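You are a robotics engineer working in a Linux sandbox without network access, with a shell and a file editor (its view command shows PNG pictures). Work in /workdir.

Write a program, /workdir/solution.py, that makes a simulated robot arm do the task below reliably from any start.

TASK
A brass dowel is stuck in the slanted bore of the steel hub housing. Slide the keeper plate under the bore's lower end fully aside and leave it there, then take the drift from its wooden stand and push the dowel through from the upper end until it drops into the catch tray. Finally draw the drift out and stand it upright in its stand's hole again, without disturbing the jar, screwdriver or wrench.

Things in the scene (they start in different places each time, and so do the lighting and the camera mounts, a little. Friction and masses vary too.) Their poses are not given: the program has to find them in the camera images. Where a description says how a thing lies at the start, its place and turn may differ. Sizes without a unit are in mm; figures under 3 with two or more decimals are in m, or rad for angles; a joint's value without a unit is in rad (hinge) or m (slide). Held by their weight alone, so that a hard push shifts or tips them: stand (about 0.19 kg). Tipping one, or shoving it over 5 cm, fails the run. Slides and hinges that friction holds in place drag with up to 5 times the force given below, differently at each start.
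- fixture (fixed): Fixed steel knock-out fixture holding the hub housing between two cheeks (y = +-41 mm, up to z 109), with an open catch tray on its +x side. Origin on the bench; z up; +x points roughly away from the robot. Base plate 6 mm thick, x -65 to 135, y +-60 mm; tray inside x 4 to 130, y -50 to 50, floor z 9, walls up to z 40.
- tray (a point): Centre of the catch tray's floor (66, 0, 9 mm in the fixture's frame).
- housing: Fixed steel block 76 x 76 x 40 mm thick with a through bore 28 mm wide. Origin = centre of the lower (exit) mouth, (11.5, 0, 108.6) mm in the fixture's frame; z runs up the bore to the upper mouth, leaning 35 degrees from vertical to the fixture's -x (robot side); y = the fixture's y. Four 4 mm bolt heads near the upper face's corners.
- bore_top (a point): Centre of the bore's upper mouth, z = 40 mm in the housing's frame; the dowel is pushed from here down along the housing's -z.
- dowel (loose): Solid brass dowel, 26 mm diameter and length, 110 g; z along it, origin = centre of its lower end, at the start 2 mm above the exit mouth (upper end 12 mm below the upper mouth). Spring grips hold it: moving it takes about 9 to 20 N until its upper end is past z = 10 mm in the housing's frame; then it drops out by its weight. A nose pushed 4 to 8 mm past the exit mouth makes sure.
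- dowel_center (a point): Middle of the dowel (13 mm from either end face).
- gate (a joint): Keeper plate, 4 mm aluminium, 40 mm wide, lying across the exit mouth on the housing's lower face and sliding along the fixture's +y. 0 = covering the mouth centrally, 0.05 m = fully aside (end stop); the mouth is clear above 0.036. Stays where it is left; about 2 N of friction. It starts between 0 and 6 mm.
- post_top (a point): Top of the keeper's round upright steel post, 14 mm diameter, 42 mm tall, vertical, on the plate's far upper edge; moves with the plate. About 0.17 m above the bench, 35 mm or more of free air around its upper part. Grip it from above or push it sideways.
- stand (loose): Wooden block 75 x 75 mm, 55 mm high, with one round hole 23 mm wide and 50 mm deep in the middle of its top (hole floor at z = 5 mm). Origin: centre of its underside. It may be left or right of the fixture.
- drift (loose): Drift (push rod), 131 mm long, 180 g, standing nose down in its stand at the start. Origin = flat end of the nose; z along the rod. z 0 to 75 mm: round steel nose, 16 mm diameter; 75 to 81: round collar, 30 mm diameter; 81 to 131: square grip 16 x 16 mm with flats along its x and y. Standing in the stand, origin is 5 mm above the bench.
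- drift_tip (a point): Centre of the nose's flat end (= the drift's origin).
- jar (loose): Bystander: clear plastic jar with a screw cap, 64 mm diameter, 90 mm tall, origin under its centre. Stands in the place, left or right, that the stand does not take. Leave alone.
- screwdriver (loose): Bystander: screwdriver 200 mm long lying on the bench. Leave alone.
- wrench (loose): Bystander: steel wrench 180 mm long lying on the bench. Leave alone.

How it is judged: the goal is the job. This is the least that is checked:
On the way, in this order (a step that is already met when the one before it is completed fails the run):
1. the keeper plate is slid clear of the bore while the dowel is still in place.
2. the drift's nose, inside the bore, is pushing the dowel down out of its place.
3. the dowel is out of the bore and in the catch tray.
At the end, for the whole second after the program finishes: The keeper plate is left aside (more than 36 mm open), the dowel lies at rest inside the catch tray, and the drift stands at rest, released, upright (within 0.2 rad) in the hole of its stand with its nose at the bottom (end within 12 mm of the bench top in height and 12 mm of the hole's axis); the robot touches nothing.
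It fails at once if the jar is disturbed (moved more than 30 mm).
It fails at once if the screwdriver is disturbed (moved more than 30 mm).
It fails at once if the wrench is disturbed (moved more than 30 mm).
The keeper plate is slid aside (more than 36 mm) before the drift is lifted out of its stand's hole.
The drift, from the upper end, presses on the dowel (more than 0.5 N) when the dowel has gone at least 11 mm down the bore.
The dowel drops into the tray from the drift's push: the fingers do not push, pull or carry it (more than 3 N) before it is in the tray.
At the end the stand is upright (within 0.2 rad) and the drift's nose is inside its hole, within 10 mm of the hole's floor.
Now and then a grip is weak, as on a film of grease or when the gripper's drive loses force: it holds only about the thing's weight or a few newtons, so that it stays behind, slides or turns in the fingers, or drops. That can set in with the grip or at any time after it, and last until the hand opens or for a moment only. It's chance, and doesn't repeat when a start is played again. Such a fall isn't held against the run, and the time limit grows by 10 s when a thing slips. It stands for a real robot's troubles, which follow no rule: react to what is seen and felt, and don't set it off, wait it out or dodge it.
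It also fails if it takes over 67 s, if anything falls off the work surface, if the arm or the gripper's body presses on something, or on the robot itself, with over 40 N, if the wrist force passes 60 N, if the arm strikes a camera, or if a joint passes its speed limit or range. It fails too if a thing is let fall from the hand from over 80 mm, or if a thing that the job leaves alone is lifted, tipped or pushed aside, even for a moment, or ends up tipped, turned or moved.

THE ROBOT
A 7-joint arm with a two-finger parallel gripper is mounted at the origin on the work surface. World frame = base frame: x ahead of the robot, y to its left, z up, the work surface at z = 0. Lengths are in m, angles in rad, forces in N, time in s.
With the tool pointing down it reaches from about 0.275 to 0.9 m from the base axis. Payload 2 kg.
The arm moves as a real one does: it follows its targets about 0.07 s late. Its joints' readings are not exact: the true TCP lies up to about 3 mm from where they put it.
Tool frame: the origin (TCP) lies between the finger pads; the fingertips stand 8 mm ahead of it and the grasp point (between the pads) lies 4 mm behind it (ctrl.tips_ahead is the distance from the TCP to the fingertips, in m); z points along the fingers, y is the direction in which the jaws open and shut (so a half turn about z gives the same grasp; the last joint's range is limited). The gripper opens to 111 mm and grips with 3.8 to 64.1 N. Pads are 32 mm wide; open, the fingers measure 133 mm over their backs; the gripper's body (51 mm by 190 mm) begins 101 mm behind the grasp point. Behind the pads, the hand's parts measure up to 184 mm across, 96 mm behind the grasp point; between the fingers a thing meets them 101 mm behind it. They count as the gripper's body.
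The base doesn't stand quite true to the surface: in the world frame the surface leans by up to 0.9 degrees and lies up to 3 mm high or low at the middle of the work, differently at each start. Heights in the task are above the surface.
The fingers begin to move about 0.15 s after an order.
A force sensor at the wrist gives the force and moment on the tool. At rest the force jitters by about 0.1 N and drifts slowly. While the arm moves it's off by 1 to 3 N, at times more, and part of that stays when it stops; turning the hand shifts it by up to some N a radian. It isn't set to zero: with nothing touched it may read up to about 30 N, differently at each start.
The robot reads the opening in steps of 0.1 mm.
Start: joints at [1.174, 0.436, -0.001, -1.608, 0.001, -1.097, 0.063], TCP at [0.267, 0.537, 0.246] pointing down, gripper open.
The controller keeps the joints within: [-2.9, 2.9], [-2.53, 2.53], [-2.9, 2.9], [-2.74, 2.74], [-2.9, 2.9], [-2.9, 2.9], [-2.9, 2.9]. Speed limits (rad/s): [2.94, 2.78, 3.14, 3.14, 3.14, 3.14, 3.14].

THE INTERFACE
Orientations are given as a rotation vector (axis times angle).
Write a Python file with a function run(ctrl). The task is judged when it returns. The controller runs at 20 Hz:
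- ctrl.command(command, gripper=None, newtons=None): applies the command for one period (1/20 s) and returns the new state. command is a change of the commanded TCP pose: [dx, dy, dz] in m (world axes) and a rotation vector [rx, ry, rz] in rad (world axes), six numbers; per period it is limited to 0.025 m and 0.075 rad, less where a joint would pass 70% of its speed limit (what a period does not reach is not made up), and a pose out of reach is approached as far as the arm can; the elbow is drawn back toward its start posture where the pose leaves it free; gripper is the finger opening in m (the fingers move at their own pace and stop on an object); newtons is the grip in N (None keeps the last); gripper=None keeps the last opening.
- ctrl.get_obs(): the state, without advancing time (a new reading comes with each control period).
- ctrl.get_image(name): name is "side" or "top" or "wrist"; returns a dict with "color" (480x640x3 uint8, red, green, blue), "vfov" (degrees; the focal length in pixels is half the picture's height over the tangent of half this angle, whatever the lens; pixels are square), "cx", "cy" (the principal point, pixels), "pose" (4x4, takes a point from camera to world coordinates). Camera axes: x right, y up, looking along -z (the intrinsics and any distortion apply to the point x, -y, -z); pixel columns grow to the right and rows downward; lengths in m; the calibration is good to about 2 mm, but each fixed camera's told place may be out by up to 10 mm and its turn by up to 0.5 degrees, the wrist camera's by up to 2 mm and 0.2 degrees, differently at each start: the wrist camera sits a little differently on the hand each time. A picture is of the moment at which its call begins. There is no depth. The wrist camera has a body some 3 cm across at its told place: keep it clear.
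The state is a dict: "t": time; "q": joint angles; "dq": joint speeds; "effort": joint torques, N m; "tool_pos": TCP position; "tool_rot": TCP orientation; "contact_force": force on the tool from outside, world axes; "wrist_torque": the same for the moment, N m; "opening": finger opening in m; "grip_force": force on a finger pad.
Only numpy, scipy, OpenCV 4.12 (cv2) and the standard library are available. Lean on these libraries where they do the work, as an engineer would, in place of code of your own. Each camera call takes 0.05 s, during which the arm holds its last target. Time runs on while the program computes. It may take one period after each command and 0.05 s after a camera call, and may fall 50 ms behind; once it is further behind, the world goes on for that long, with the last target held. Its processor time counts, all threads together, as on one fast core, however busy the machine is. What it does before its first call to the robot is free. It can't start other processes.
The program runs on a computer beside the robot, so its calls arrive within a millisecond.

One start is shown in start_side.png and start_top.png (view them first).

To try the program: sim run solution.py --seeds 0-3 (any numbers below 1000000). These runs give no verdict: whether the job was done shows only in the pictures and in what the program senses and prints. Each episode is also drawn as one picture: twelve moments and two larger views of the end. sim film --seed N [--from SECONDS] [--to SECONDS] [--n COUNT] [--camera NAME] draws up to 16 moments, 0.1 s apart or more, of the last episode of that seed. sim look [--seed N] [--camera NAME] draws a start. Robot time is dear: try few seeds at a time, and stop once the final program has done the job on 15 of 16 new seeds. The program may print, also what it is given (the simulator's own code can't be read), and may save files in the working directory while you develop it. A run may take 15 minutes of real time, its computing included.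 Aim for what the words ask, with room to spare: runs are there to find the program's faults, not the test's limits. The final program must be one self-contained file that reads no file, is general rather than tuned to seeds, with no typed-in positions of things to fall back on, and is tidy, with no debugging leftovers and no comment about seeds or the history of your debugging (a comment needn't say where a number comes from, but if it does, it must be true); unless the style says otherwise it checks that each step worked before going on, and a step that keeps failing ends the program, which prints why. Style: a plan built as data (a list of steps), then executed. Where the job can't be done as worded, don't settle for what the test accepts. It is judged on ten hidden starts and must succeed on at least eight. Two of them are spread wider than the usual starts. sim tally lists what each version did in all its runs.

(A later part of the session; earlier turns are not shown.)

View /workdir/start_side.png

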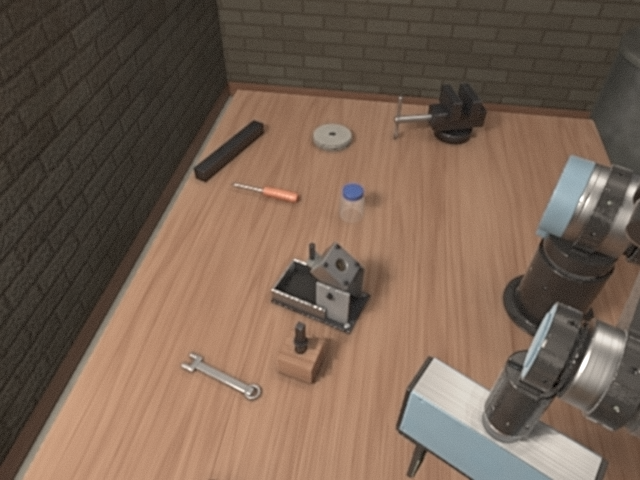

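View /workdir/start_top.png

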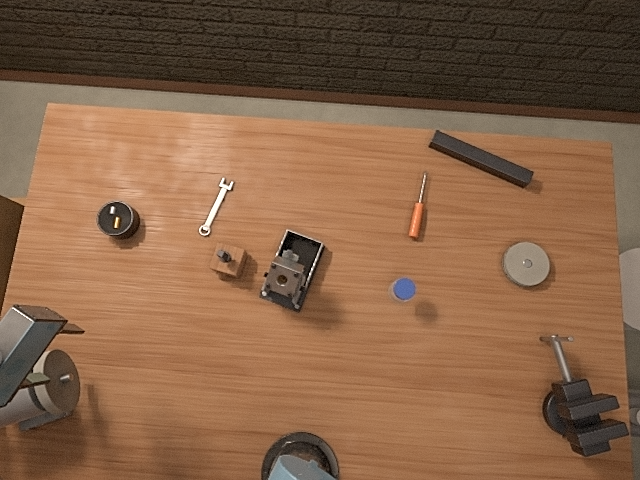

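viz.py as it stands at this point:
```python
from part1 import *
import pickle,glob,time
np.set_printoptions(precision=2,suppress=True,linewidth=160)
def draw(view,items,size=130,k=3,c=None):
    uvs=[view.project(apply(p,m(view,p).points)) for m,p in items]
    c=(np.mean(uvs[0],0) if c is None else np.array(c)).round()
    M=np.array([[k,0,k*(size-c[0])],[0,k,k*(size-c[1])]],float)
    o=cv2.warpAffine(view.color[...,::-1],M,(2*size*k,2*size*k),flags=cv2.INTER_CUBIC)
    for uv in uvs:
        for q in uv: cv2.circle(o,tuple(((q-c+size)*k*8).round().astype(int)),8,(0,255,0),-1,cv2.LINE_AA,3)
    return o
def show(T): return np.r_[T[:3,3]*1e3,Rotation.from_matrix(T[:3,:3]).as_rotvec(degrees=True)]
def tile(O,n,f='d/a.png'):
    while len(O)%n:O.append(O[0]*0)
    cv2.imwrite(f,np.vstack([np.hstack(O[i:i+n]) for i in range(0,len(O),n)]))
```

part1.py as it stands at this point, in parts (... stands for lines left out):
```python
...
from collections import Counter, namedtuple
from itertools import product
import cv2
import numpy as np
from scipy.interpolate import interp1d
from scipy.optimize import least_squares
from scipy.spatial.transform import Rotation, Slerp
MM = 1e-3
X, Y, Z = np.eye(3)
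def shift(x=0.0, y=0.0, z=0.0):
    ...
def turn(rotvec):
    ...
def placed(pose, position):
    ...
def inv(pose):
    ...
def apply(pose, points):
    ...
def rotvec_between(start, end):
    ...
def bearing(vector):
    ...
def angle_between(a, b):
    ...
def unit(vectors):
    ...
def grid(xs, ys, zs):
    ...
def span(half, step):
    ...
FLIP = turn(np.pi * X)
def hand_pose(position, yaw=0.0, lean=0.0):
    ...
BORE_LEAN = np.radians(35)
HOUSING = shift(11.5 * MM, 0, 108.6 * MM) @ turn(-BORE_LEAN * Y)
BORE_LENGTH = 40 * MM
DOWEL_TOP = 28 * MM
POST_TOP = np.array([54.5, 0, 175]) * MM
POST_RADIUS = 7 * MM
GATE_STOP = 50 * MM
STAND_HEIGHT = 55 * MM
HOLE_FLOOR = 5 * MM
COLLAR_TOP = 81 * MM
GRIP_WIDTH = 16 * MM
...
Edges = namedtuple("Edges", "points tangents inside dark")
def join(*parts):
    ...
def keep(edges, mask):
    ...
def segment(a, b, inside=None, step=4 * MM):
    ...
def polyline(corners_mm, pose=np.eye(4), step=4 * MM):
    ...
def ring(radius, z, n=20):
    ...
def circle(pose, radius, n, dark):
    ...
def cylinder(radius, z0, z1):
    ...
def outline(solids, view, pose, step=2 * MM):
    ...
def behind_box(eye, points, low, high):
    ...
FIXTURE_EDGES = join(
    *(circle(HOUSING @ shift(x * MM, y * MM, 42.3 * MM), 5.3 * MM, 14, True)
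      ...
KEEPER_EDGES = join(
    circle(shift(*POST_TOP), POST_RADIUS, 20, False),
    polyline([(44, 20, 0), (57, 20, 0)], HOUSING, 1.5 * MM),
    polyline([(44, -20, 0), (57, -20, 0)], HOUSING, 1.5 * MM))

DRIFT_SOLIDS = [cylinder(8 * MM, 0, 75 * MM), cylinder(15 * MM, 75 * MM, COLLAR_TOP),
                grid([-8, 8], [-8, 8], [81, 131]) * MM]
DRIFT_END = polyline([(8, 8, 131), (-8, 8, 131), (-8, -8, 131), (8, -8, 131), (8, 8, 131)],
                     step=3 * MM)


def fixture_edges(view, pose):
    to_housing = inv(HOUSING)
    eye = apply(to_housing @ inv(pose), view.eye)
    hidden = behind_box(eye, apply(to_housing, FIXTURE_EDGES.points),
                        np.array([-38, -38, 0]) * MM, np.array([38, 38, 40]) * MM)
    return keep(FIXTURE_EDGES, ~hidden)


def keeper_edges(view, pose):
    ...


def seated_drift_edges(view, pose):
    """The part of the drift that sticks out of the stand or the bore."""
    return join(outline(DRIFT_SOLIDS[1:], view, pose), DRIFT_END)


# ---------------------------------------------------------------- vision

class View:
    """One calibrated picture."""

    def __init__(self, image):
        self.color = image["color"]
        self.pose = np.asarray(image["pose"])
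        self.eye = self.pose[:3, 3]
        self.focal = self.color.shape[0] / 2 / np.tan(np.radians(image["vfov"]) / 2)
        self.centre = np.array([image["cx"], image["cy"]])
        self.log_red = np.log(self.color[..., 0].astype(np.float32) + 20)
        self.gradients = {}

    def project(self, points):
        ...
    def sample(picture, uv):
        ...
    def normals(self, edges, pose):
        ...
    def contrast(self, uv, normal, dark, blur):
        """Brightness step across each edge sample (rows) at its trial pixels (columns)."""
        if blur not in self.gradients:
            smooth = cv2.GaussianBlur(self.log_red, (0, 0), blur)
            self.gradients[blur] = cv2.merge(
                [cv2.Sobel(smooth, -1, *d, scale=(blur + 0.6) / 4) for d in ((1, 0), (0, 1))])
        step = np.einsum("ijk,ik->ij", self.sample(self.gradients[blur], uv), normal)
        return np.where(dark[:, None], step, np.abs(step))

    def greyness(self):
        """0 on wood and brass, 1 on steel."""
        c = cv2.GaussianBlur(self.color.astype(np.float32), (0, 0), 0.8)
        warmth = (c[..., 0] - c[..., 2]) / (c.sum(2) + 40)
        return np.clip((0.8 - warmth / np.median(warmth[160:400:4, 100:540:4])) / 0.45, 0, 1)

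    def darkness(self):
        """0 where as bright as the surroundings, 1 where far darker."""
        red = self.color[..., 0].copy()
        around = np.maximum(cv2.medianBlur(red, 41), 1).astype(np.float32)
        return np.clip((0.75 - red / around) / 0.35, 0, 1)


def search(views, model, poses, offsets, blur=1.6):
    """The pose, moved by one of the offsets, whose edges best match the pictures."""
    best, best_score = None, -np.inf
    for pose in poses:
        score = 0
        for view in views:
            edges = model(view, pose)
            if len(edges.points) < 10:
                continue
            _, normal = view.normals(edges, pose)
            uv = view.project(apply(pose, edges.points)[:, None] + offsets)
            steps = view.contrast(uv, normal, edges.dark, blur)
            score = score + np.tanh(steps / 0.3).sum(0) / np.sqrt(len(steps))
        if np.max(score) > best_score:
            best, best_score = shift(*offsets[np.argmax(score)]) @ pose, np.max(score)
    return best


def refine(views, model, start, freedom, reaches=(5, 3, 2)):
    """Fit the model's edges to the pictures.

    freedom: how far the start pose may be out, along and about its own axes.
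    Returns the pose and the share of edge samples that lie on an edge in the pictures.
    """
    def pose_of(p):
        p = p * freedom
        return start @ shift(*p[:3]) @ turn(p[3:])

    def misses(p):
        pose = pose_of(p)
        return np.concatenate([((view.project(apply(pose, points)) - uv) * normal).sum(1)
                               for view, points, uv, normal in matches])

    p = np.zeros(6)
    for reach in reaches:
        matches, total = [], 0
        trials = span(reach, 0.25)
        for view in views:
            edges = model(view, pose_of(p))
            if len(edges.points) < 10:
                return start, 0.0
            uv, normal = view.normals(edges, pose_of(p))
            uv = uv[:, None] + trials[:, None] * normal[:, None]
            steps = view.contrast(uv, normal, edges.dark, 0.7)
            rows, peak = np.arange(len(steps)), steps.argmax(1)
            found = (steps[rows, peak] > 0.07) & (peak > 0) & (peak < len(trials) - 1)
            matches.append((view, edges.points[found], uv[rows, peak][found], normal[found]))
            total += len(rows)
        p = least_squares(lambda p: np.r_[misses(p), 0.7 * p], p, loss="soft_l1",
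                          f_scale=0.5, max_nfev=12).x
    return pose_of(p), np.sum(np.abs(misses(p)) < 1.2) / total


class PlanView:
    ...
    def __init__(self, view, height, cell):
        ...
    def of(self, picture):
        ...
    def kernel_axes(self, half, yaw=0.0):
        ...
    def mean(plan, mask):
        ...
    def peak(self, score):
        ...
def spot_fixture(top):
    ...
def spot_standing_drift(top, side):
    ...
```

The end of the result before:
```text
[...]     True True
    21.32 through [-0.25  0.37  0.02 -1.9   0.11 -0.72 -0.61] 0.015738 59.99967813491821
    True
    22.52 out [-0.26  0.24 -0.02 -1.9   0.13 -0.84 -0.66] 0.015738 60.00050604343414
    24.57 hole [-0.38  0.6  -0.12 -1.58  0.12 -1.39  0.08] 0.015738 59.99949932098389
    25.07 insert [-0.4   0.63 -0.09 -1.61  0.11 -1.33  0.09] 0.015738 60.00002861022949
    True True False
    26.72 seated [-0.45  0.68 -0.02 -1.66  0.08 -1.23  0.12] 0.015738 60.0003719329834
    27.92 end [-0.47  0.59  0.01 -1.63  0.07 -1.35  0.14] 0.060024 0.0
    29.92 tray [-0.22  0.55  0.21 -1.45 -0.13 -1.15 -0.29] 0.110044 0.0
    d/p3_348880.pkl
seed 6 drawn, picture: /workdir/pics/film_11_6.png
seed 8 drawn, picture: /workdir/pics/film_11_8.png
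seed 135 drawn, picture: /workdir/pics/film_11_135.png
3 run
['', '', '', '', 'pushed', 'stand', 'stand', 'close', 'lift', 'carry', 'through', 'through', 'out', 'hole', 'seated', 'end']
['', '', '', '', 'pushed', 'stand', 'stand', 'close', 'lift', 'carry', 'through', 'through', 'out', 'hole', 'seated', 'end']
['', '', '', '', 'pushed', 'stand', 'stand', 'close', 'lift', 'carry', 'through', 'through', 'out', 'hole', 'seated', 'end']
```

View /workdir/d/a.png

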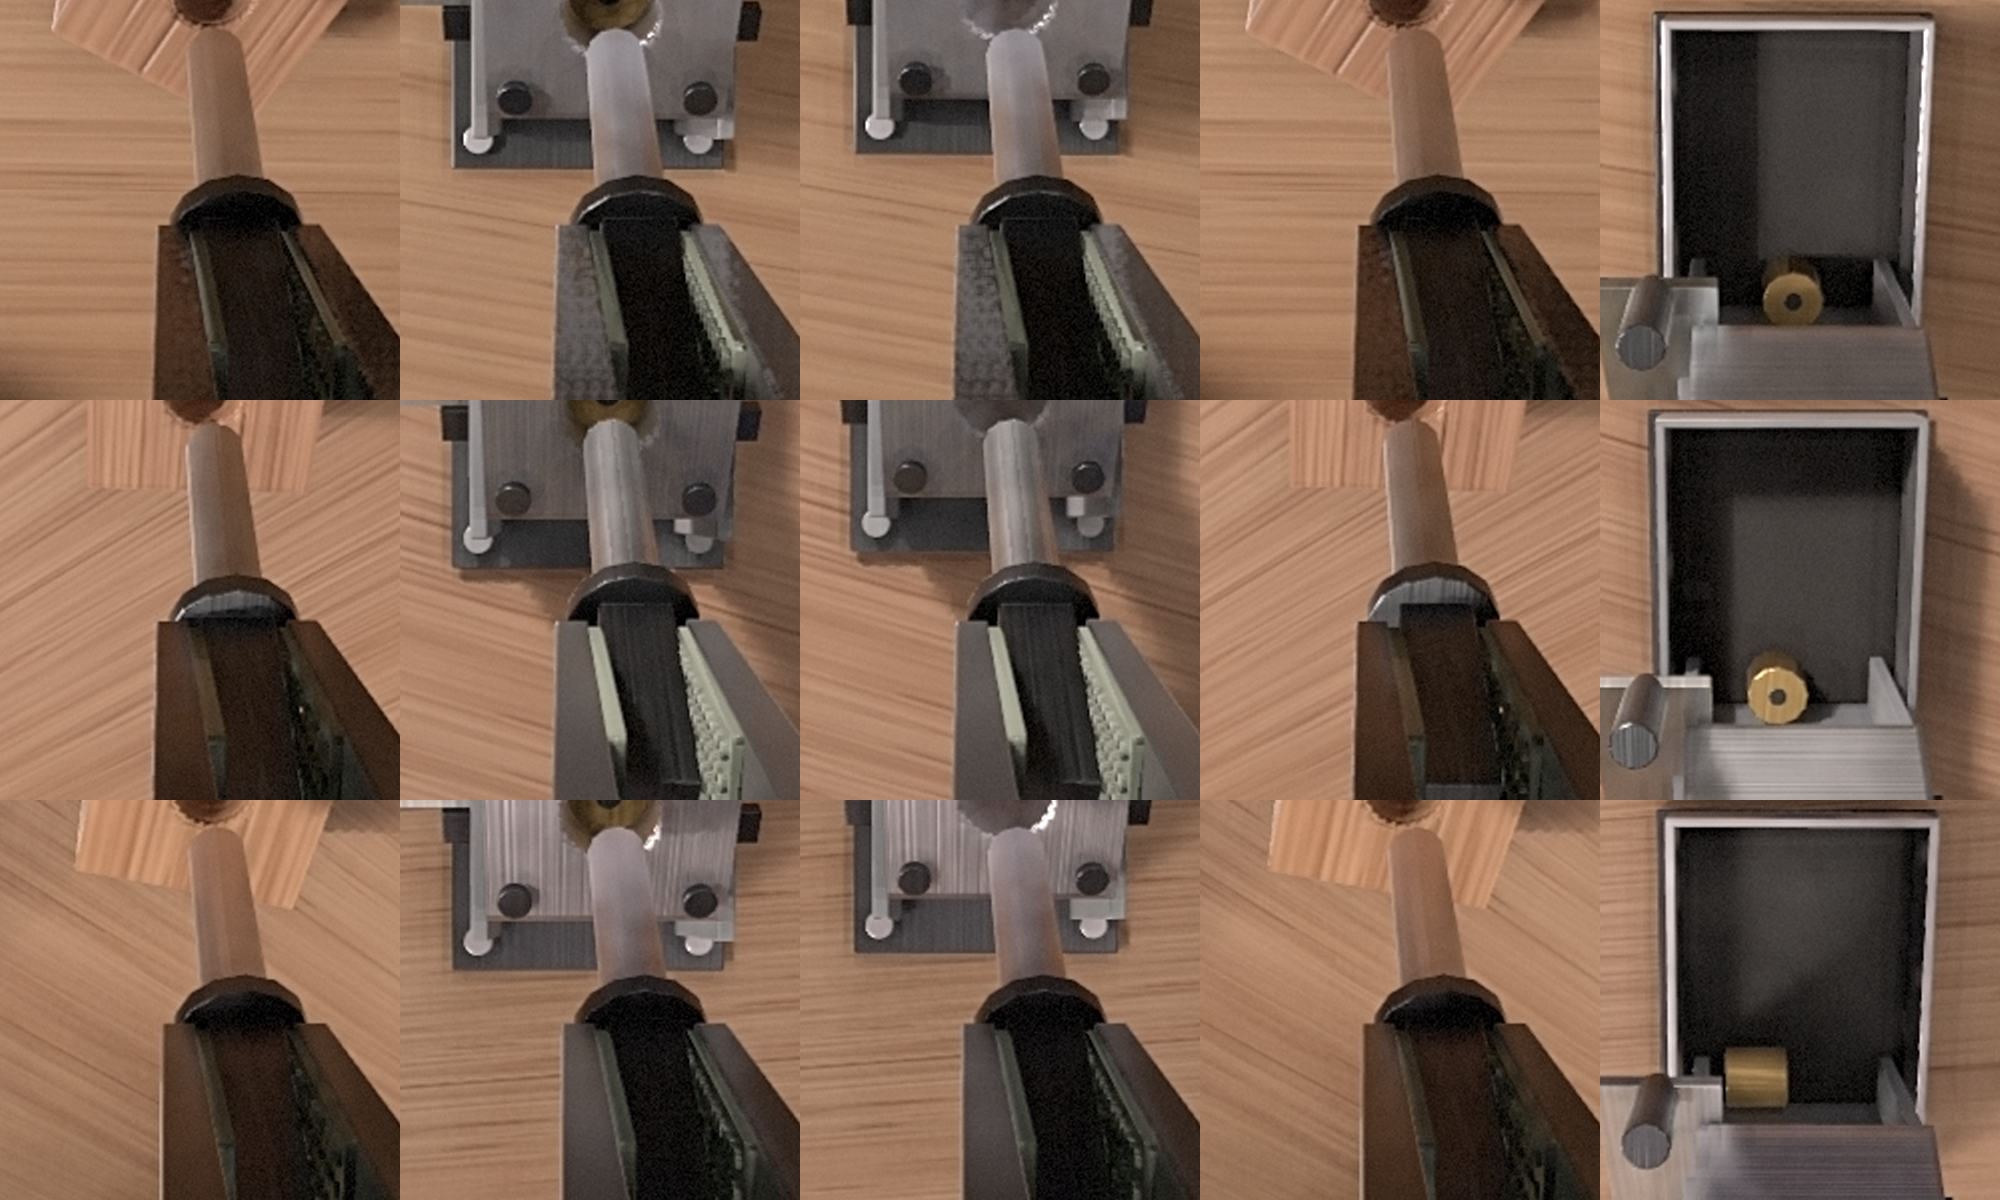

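```bash
cd /workdir; python3 - <<'E'
s=open('part1.py').read()
# two-channel contrast, frames, pivot
s=s.replace('''    """One calibrated picture."""

    def __init__(self, image):
        self.color = image["color"]
        self.pose = np.asarray(image["pose"])
''','''    """One calibrated picture, with points given in the world or in another frame."""

    def __init__(self, image, frame=np.eye(4)):
        self.image = image
        self.color = image["color"]
        self.pose = inv(frame) @ image["pose"]
''').replace('''        self.log_red = np.log(self.color[..., 0].astype(np.float32) + 20)
''','')
a=s.index("        if blur not in self.gradients");b=s.index("    def greyness")
s=s[:a]+'''        if blur not in self.gradients:
            red_blue = np.log(self.color[..., ::2].astype(np.float32) + 20)
            smooth = cv2.GaussianBlur(red_blue, (0, 0), blur)
            self.gradients[blur] = cv2.merge(
                [cv2.Sobel(smooth, -1, *d, scale=(blur + 0.6) / 4) for d in ((1, 0), (0, 1))])
        g = self.sample(self.gradients[blur], uv)
        red, blue = (g[..., c] * normal[:, :1] + g[..., c + 2] * normal[:, 1:] for c in (0, 1))
        return np.where(dark[:, None], red, np.maximum(np.abs(red), np.abs(blue)))

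'''+s[b:]
s=s.replace('''    def darkness(self):''','''    def brass(self):
        """1 where the colour is the dowel's yellow, else 0."""
        red, green, blue = cv2.split(cv2.GaussianBlur(self.color.astype(np.float32), (0, 0), 1))
        return np.float32((green - blue > 0.3 * green + 4) & (green - blue > red - green))

    def darkness(self):''')
s=s.replace("reaches=(5, 3, 2)):","pivot=np.zeros(3)):").replace("for reach in reaches","for reach in (5, 3, 2)")
s=s.replace("along and about its own axes.","along and about its own axes at the pivot.")
s=s.replace("return start @ shift(*p[:3]) @ turn(p[3:])","return start @ shift(*p[:3] + pivot) @ turn(p[3:]) @ shift(*-pivot)")
s=s.replace("> 0.07)","> 0.05)").replace("np.tanh(steps / 0.3)","np.tanh(steps / 0.2)")
s=s.replace('''def fixture_edges(view, pose):''','''GRIP_MIDDLE = np.array([0, 0, 106 * MM])


def fixture_edges(view, pose):''')
s=s.replace('''

# ---------------------------------------------------------------- vision''','''

def hole_edges(view, pose):
    return circle(shift(z=STAND_HEIGHT - HOLE_FLOOR), 11.5 * MM, 32, True)


def drift_edges(view, pose):
    """The whole drift. Its nose is shiny, so it can be brighter than what is behind it."""
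    whole = outline(DRIFT_SOLIDS, view, pose, 3 * MM)
    nose = keep(whole, whole.inside[:, 2] < 75 * MM)
    return join(nose._replace(dark=~nose.dark), outline(DRIFT_SOLIDS[1:], view, pose))


def clear_of_fingers(edges, view, hold):
    """The samples that the fingers leave in sight; view and hold are in the tool frame."""
    hidden = behind_box(view.eye, apply(hold, edges.points),
                        np.array([-16, -24, -100]) * MM, np.array([17, 24, 9]) * MM)
    return keep(edges, ~hidden)


def held_drift_edges(view, hold):
    return clear_of_fingers(drift_edges(view, hold), view, hold)


def held_collar_edges(view, hold):
    return clear_of_fingers(outline(DRIFT_SOLIDS[1:2], view, hold), view, hold)


# ---------------------------------------------------------------- vision''')
s+='''

def fit_hold(view, expected, turns):
    """The drift's pose in the hand, given that it can slide and turn between the pads."""
    poses = [expected @ shift(*GRIP_MIDDLE) @ turn(a * expected[1, :3]) @ shift(*-GRIP_MIDDLE)
             for a in turns]
    axis = expected[:3, 2]
    slips = (np.arange(-40, 9, 1.5)[:, None, None] * axis
             + span(4.5, 1.5)[:, None] * np.cross(Y, axis)).reshape(-1, 3) * MM
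    hold = search([view], held_drift_edges, poses, slips)
    return refine([view], held_drift_edges, hold,
                  (2 * MM, 2 * MM, 3 * MM, 0.005, 0.05, 0), GRIP_MIDDLE)
'''
open('part1.py','w').write(s)
E
cat > t3.py <<'E'
from viz import *
O=[];B=[]
nom=np.array([[0.9063, -0.0, -0.4226, 0.0444], [0.0, -1.0, 0.0, 0.000], [-0.4226, -0.0, -0.9063, 0.0858], [0.0, 0.0, 0.0, 1.0]])
for f in sorted(glob.glob('d/p3_*')):
  D=pickle.load(open(f,'rb'));print(f)
  for k in [8,9,11,12,13]:
    im=D['ims'][k];T=shift(*im['obs']['tool_pos'])@turn(im['obs']['tool_rot']);v=View(im,T);t=time.time()
    h,q=fit_hold(v,nom,np.radians(np.arange(-30,31,2)));t=time.time()-t
    c,qc=refine([v],held_collar_edges,nom,(.002,.002,.003,0,0,0))
    print(k,show(inv(nom)@h),round(q,2),round(t,2),'collar',v.project(apply(c,[0,0,.078])),round(qc,2))
    O.append(draw(v,[(held_drift_edges,h)],100,2,c=(350,230)))
  for k in [2,9,11,15]:
    v=View(D['ims'][k]);o=v.color[...,::-1].copy();o[v.brass()>0]=(255,0,255);B.append(cv2.resize(o,None,fx=.75,fy=.75))
tile(O,5);tile(B,4,'d/b.png')
E
python3 t3.py; python3 t1.py
```

```bash
cd /workdir; python3 t3.py >/dev/null
```

View /workdir/d/a.png

View /workdir/d/b.png

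```text
d/p3_348462.pkl
8 [-3.21 -0.65 -1.45  0.4  -3.02  0.01] 0.84 0.36 collar [368.06 277.91] 0.94
9 [ 0.24  0.24  4.33 -0.12  0.88 -0.  ] 0.95 0.31 collar [367.98 278.19] 0.94
11 [ 0.4   0.24  4.53 -0.17  0.86 -0.  ] 0.95 0.23 collar [367.88 278.21] 0.94
12 [-5.9  -1.15 -6.69 -0.03 -0.68  0.  ] 0.9 0.24 collar [368.04 277.93] 0.94
13 [  0.39  -0.27 -10.33   0.83  -7.13   0.04] 0.86 0.23 collar [368.12 277.86] 0.88
d/p3_348880.pkl
8 [-3.24 -0.67 -9.05  0.16 -3.75  0.01] 0.84 0.31 collar [367.15 277.58] 0.88
9 [-3.06  0.65 -6.76  0.3  -0.37  0.  ] 0.87 0.28 collar [366.97 279.75] 1.0
11 [-2.32  0.65 -5.18  0.25 -0.01  0.  ] 0.9 0.26 collar [366.94 279.72] 1.0
12 [ -6.01  -0.4  -11.6    0.06  -0.82   0.  ] 0.83 0.26 collar [365.92 270.29] 1.0
13 [-4.04  0.28 -8.24  0.27 -0.42  0.  ] 0.83 0.29 collar [365.88 270.24] 1.0
d/p3_349169.pkl
8 [-7.03 -1.84 -9.99  0.33 -1.73  0.  ] 0.93 0.27 collar [370.48 277.84] 0.94
9 [ 1.28 -0.13  5.29  0.16  0.7  -0.  ] 0.86 0.25 collar [370.19 278.27] 0.94
11 [ 0.37 -0.12  4.27  0.23  0.73 -0.  ] 0.88 0.27 collar [370.11 278.24] 0.94
12 [-6.7  -1.64 -7.83  0.29 -0.76 -0.01] 0.94 0.27 collar [370.28 278.  ] 0.94
13 [  2.21   0.04 -10.12   1.73  -8.38   0.09] 0.8 0.27 collar [370.25 277.87] 0.94
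[596.19 -44.94   0.     0.     0.   -15.  ] [586.19 -46.94   0.     0.     0.   -13.5 ] [585.9  -46.16   1.19   0.24  -0.22 -13.6 ] 0.686046511627907 0.37573957443237305 0.1260664463043213 0.0578155517578125
   f0 [-1.41  0.47 -3.08] 0.8475609756097561
   f1 [ 0.83 -0.53 -2.21] 0.9111111111111111
  K [ 0.71  1.07 -0.41  0.    0.    0.  ] 0.7368421052631579
  D [488. 368.   5.   0.   0.   0.] [479. 366.   1.   0.   0.  70.] [479.44 367.86   1.88   0.64  -0.58  61.51] 0.7692307692307693 0.34061098098754883
[592.71 -75.18   0.     0.     0.   -18.  ] [588.71 -73.18   2.     0.     0.   -15.  ] [587.88 -70.46   3.74   0.88  -0.02 -15.57] 0.6871345029239766 0.403092622756958 0.11174273490905762 0.047193050384521484
   f0 [-0.37  0.41 -0.49] 0.7791411042944786
   f1 [ 0.32 -0.44 -0.67] 0.8994413407821229
  K [ 0.57  3.86 -0.16  0.   -0.    0.  ] 0.9342105263157895
  D [596. 344.   5.   0.   0.   0.] [589. 346.   5.   0.   0.  30.] [588.36 346.7    8.37   0.13   0.54  29.31] 0.7639751552795031 0.30547261238098145
[571.05 -87.83   0.     0.     0.     3.  ] [569.05 -77.83  -2.     0.     0.     4.5 ] [570.13 -77.51  -0.08   0.47  -0.95   3.81] 0.7551020408163265 0.37970685958862305 0.11140990257263184 0.05403017997741699
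   f0 [-1.33  0.14 -2.61] 0.8466257668711656
   f1 [ 0.26 -0.18 -0.53] 0.8938547486033519
  K [ 1.33  4.12 -1.33 -0.   -0.   -0.  ] 0.7894736842105263
  D [510. 198.   5.   0.   0.   0.] [511. 210.   3.   0.   0.  60.] [512.16 210.51   1.25  -0.34  -0.94  65.92] 0.896774193548387 0.3383002281188965
[592.19 164.94   0.     0.     0.    15.  ] [600.19 158.94   2.     0.     0.    16.5 ] [598.3  158.54   0.85   0.33   0.4   16.45] 0.7259475218658892 0.42339038848876953 0.1144108772277832 0.04755663871765137
   f0 [-0.8   0.32 -1.61] 0.8414634146341463
   f1 [ 0.89 -0.66 -2.03] 0.8938547486033519
  K [ 1.23  5.79 -0.31 -0.   -0.    0.  ] 0.8157894736842105
  D [ 468. -290.    5.    0.    0.    0.] [ 481. -305.    5.    0.    0.   95.] [ 478.22 -305.01    6.1     1.07    1.14   90.24] 0.8382352941176471 0.3021278381347656
```

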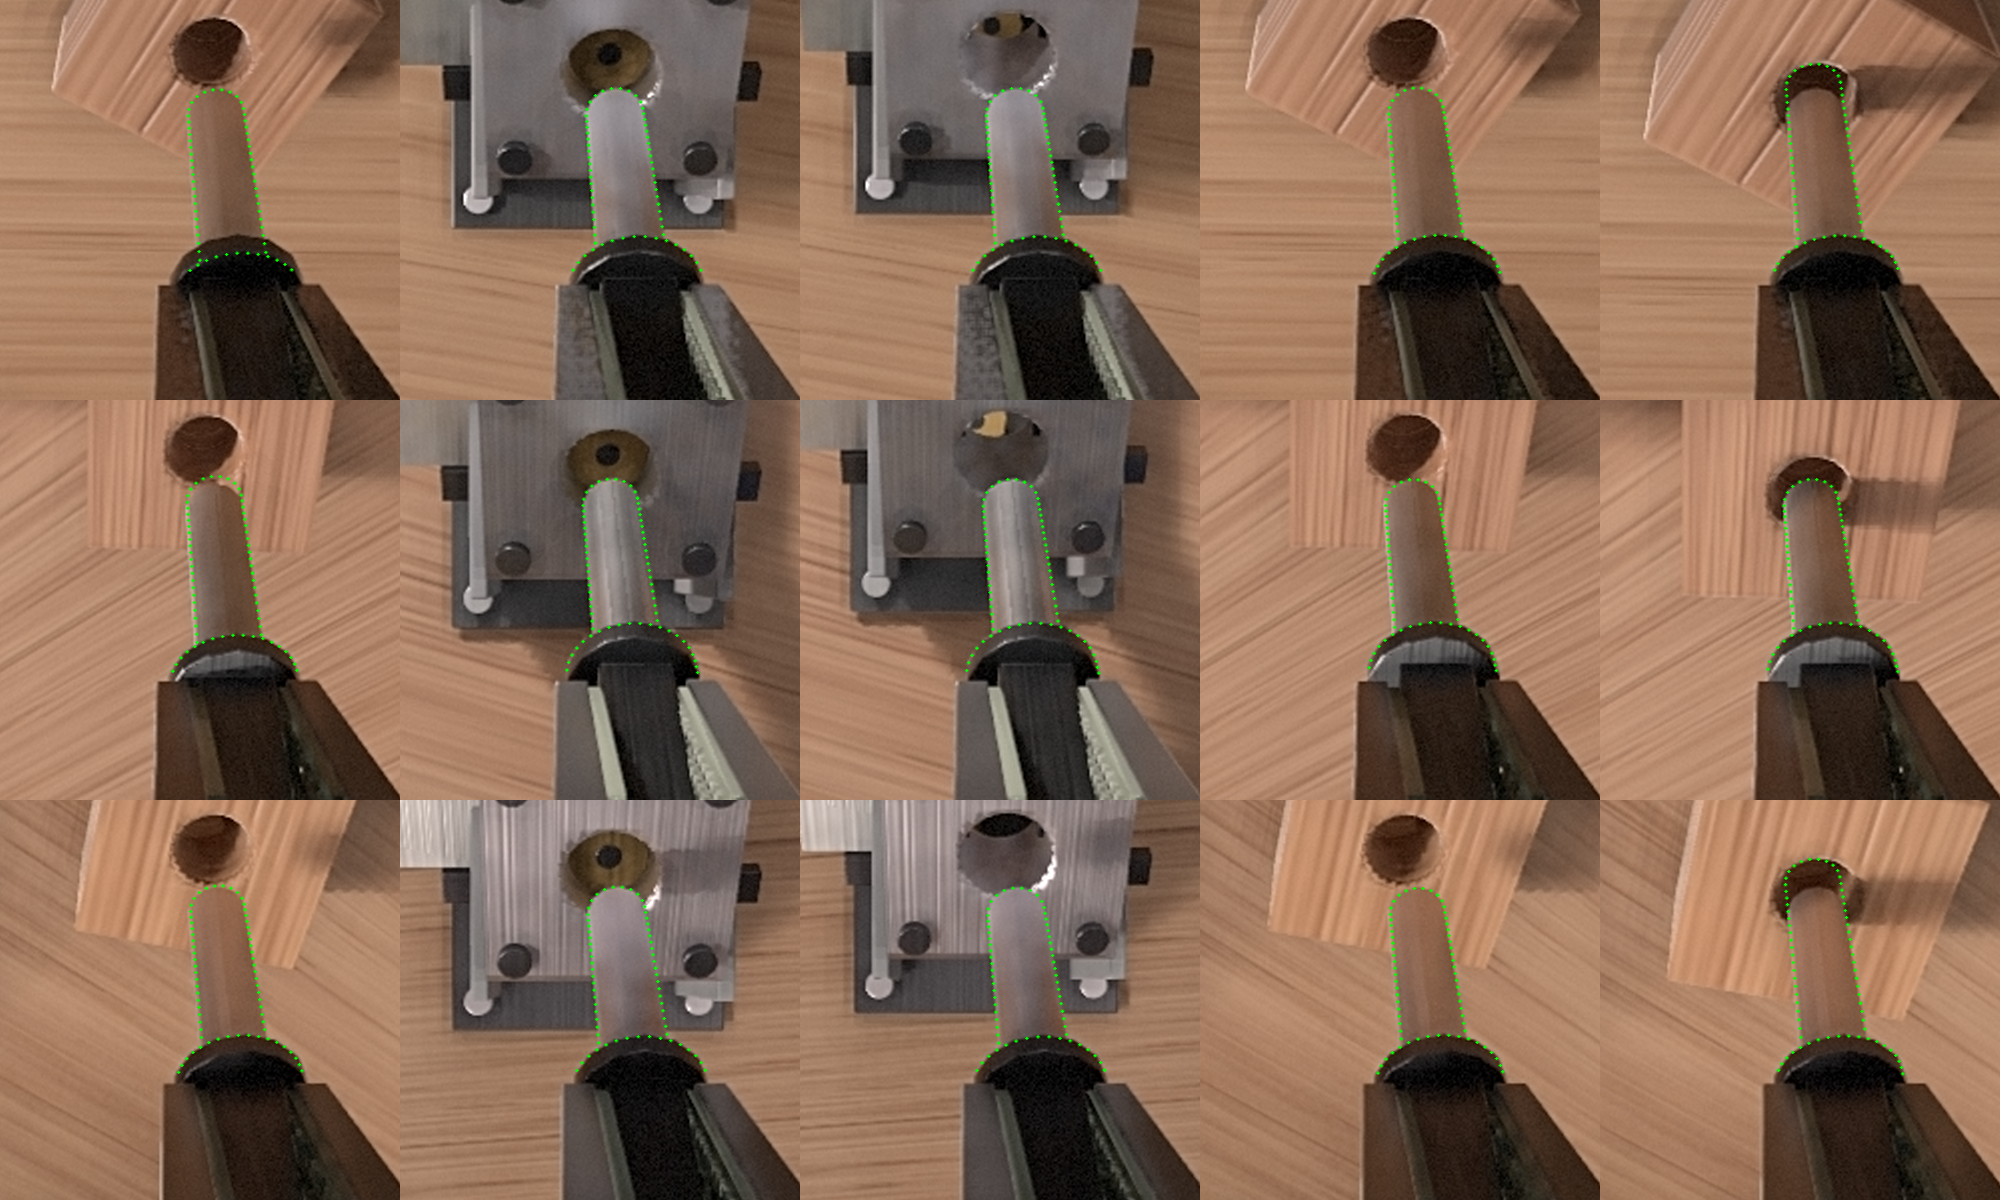

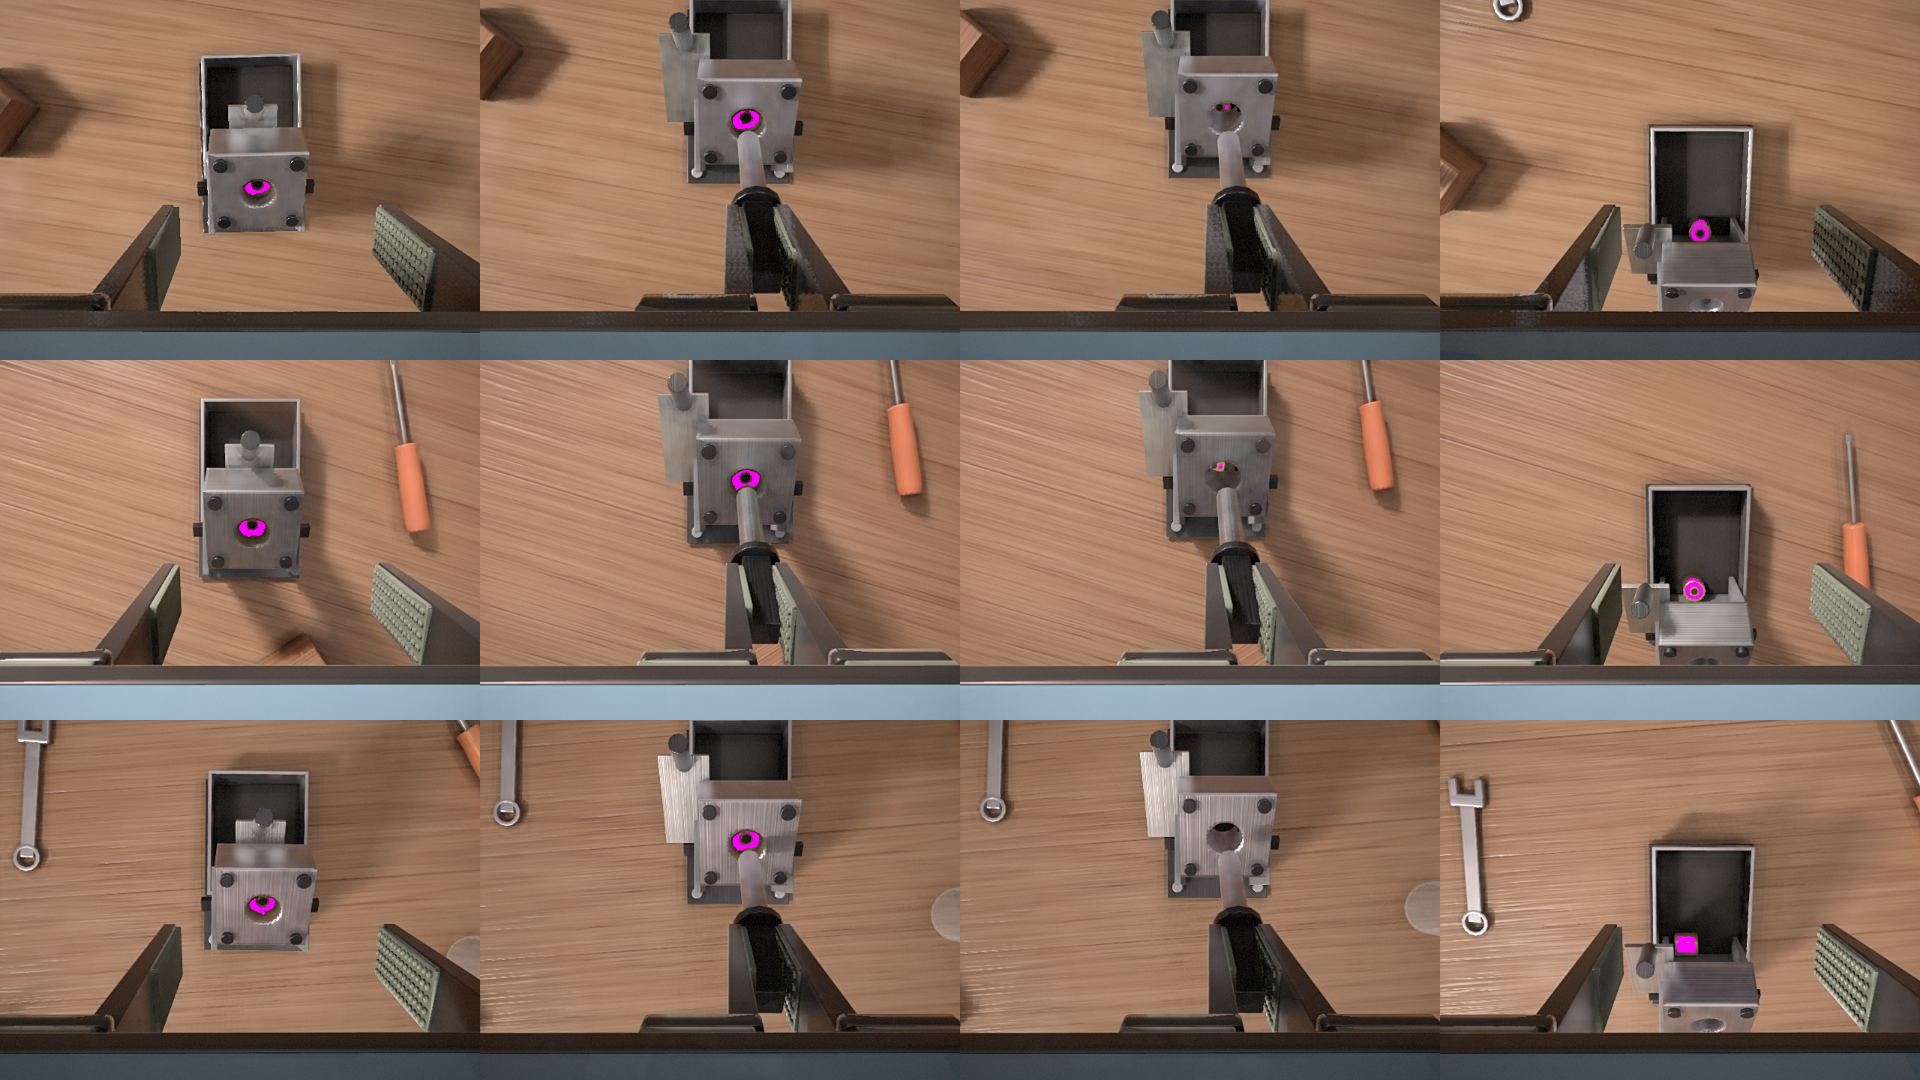

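```bash
cd /workdir; python3 - <<'E'
s=open('part1.py').read()
s=s.replace("red_blue = np.log(self.color[..., ::2].astype(np.float32) + 20)","red_blue = self.color[..., ::2].astype(np.float32)\n            red_blue /= np.median(red_blue[::8, ::8], axis=(0, 1)) + 20")
s=s.replace("> 0.05)","> 0.04)").replace("np.tanh(steps / 0.2)","np.tanh(steps / 0.25)")
a=s.index("def fit_hold")
s=s[:a]+'''def fit_hold(view, expected, turns, slides):
    """The drift's pose in the hand, given that it can slide and turn between the pads."""
    poses = [expected @ shift(*GRIP_MIDDLE) @ turn(a * expected[1, :3]) @ shift(*-GRIP_MIDDLE)
             for a in turns]
    hold = search([view], held_drift_edges, poses, -slides[:, None] * expected[:3, 2], blur=1.0)
    return refine([view], held_drift_edges, hold, (0, 0, 0.5 * MM, 0, 0.01, 0), GRIP_MIDDLE)
'''
open('part1.py','w').write(s)
E
cat > t3.py <<'E'
from viz import *
O=[];B=[]
nom=np.array([[0.9063, -0.0, -0.4226, 0.0444], [0.0, -1.0, 0.0, 0.000], [-0.4226, -0.0, -0.9063, 0.0858], [0.0, 0.0, 0.0, 1.0]])
for f in sorted(glob.glob('d/p3_*')):
  D=pickle.load(open(f,'rb'));print(f)
  for k in [7,8,9,10,11,12,13]:
    im=D['ims'][k];T=shift(*im['obs']['tool_pos'])@turn(im['obs']['tool_rot']);v=View(im,T);t=time.time()
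    if k==7:
        c=search([v],held_collar_edges,[nom],grid(span(.005,.001),span(.003,.001),[0]))
        base,qc=refine([v],held_collar_edges,c,(.001,.001,0,0,0,0));print('base',show(inv(nom)@base))
    h,q=fit_hold(v,base,np.radians(np.arange(-20,21,1)),np.arange(-6,40,.7)*MM);t=time.time()-t
    c=search([v],held_collar_edges,[base],grid(span(.025,.0005),[0],[0]),1.0)
    c,qc=refine([v],held_collar_edges,c,(.001,.001,0,0,0,0))
    print(k,show(inv(base)@h),round(q,2),round(t,2),'collar',show(inv(base)@c)[:2],round(qc,2))
    if k not in (7,10):O.append(draw(v,[(held_drift_edges,h)],100,2,c=(350,230)))
    if k in(8,12):
        v=View(im);d=T@nom;d=shift(z=-.085)@d
        ho=search([v],hole_edges,[d],grid(span(.02,.001),span(.02,.001),[0]));ho,q=refine([v],hole_edges,ho,(.002,.002,0,0,0,0));print('   hole',show(inv(d)@ho)[:2],q);B.append(draw(v,[(hole_edges,ho)],40,5))
tile(O+B[:5],5)
E
python3 t1.py;python3 t3.py
```

View /workdir/d/a.png

```text
[596.19 -44.94   0.     0.     0.   -15.  ] [586.19 -46.94   0.     0.     0.   -13.5 ] [585.82 -46.64   1.04   0.06  -0.2  -13.71] 0.7267441860465116 0.26586270332336426 0.10863065719604492 0.04808950424194336
   f0 [-1.38  0.49 -2.71] 0.8353658536585366
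   f1 [ 0.83 -0.48 -1.94] 0.9222222222222223
  K [ 0.73  1.15 -0.25  0.   -0.    0.  ] 0.75
  D [488. 368.   5.   0.   0.   0.] [480. 368.   7.   0.   0.  65.] [479.81 369.05   3.2    0.95  -0.84  61.23] 0.7770700636942676 0.2560691833496094
[592.71 -75.18   0.     0.     0.   -18.  ] [586.71 -73.18   4.     0.     0.   -15.  ] [587.88 -70.53   4.35   0.81  -0.12 -15.59] 0.716374269005848 0.40565037727355957 0.11960005760192871 0.04725503921508789
   f0 [-0.98  0.33 -1.89] 0.7975460122699386
   f1 [ 0.58 -0.43 -1.31] 0.88268156424581
  K [ 0.88  3.82 -0.77 -0.    0.    0.  ] 0.9078947368421053
  D [596. 344.   5.   0.   0.   0.] [589. 346.   5.   0.   0.  30.] [588.49 346.85   8.59   0.11   0.41  30.36] 0.8198757763975155 0.318439245223999
[571.05 -87.83   0.     0.     0.     3.  ] [569.05 -77.83   0.     0.     0.     4.5 ] [570.04 -77.47   0.14   0.47  -0.93   3.85] 0.7580174927113703 0.38083934783935547 0.10946440696716309 0.04915261268615723
   f0 [-1.2   0.19 -2.55] 0.8466257668711656
   f1 [ 0.32 -0.18 -0.74] 0.888268156424581
  K [ 1.38  4.08 -1.48  0.   -0.    0.  ] 0.8289473684210527
  D [510. 198.   5.   0.   0.   0.] [511. 210.   5.   0.   0. 155.] [512.21 210.65   1.54  -1.19  -0.62 155.86] 0.8831168831168831 0.3237802982330322
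[592.19 164.94   0.     0.     0.    15.  ] [600.19 158.94   2.     0.     0.    16.5 ] [598.37 158.58   0.99   0.34   0.37  16.44] 0.7405247813411079 0.4018092155456543 0.11246633529663086 0.051917314529418945
   f0 [-0.67  0.39 -1.22] 0.8658536585365854
   f1 [ 0.81 -0.6  -1.87] 0.9050279329608939
  K [ 1.25  5.81 -0.56  0.    0.   -0.  ] 0.7368421052631579
  D [ 468. -290.    5.    0.    0.    0.] [ 481. -305.    3.    0.    0.   95.] [ 478.48 -304.96    6.12    0.99    1.03   90.5 ] 0.8321167883211679 0.3172016143798828
d/p3_348462.pkl
base [-1.15 -0.02  0.85  0.   -0.    0.  ]
7 [-4.11  0.   -0.97  0.    2.22  0.  ] 0.6 0.36 collar [ 0.03 -0.  ] 1.0
8 [-0.14  0.   -0.18  0.    0.08  0.  ] 0.74 0.2 collar [0.14 0.03] 1.0
   hole [-0.93  0.71] 0.65625
9 [-0.59  0.   -0.05  0.    0.32  0.  ] 0.97 0.22 collar [-0.03 -0.  ] 1.0
10 [-2.72  0.    5.39  0.    1.47  0.  ] 0.59 0.22 collar [-3.38 -0.86] 1.0
11 [-0.31  0.    0.04  0.    0.17  0.  ] 0.97 0.22 collar [-0.04  0.03] 1.0
12 [-0.08  0.   -0.23  0.    0.04  0.  ] 0.77 0.25 collar [0.17 0.04] 1.0
   hole [-1.32  2.12] 0.625
13 [-0.53  0.   -0.24  0.    0.28  0.  ] 0.75 0.23 collar [0.21 0.01] 1.0
d/p3_348880.pkl
base [-1.33  0.42  0.42  0.   -0.    0.  ]
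7 [ 3.93  0.    0.94  0.   -2.14  0.  ] 0.66 0.28 collar [-0.01  0.02] 1.0
8 [ 1.23  0.    0.06  0.   -0.67  0.  ] 0.77 0.27 collar [ 0.16 -0.06] 1.0
   hole [-0.87  1.02] 0.71875
9 [-0.74  0.   -4.47  0.    0.4   0.  ] 0.79 0.32 collar [-0.56 -0.21] 0.94
10 [11.22  0.    4.17  0.   -6.09  0.  ] 0.52 0.31 collar [-0.68 -0.04] 1.0
11 [-0.82  0.   -4.64  0.    0.44  0.  ] 0.87 0.31 collar [-0.62 -0.16] 0.94
12 [-0.95  0.   -4.73  0.    0.52  0.  ] 0.71 0.33 collar [2.41 0.42] 0.85
   hole [-0.24  0.59] 0.625
13 [-0.71  0.   -4.72  0.    0.39  0.  ] 0.8 0.34 collar [2.39 0.42] 0.75
d/p3_349169.pkl
base [-1.19 -1.01  0.85  0.   -0.    0.  ]
7 [-0.11  0.   -0.13  0.    0.06  0.  ] 0.65 0.26 collar [0.01 0.02] 1.0
8 [-1.21  0.   -0.68  0.    0.66  0.  ] 0.89 0.22 collar [ 0.26 -0.03] 1.0
   hole [-0.43  1.09] 0.8125
9 [-0.94  0.   -0.49  0.    0.51  0.  ] 0.83 0.28 collar [ 0.02 -0.01] 1.0
10 [-2.99  0.   -0.56  0.    1.62  0.  ] 0.63 0.27 collar [-0.   -0.15] 0.94
11 [-1.42  0.   -0.62  0.    0.77  0.  ] 0.8 0.27 collar [0.03 0.07] 1.0
12 [-1.12  0.   -0.67  0.    0.61  0.  ] 0.97 0.25 collar [0.24 0.03] 1.0
   hole [-0.53  3.3 ] 0.625
13 [-0.93  0.   -0.66  0.    0.51  0.  ] 0.83 0.3 collar [ 0.23 -0.02] 1.0
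```

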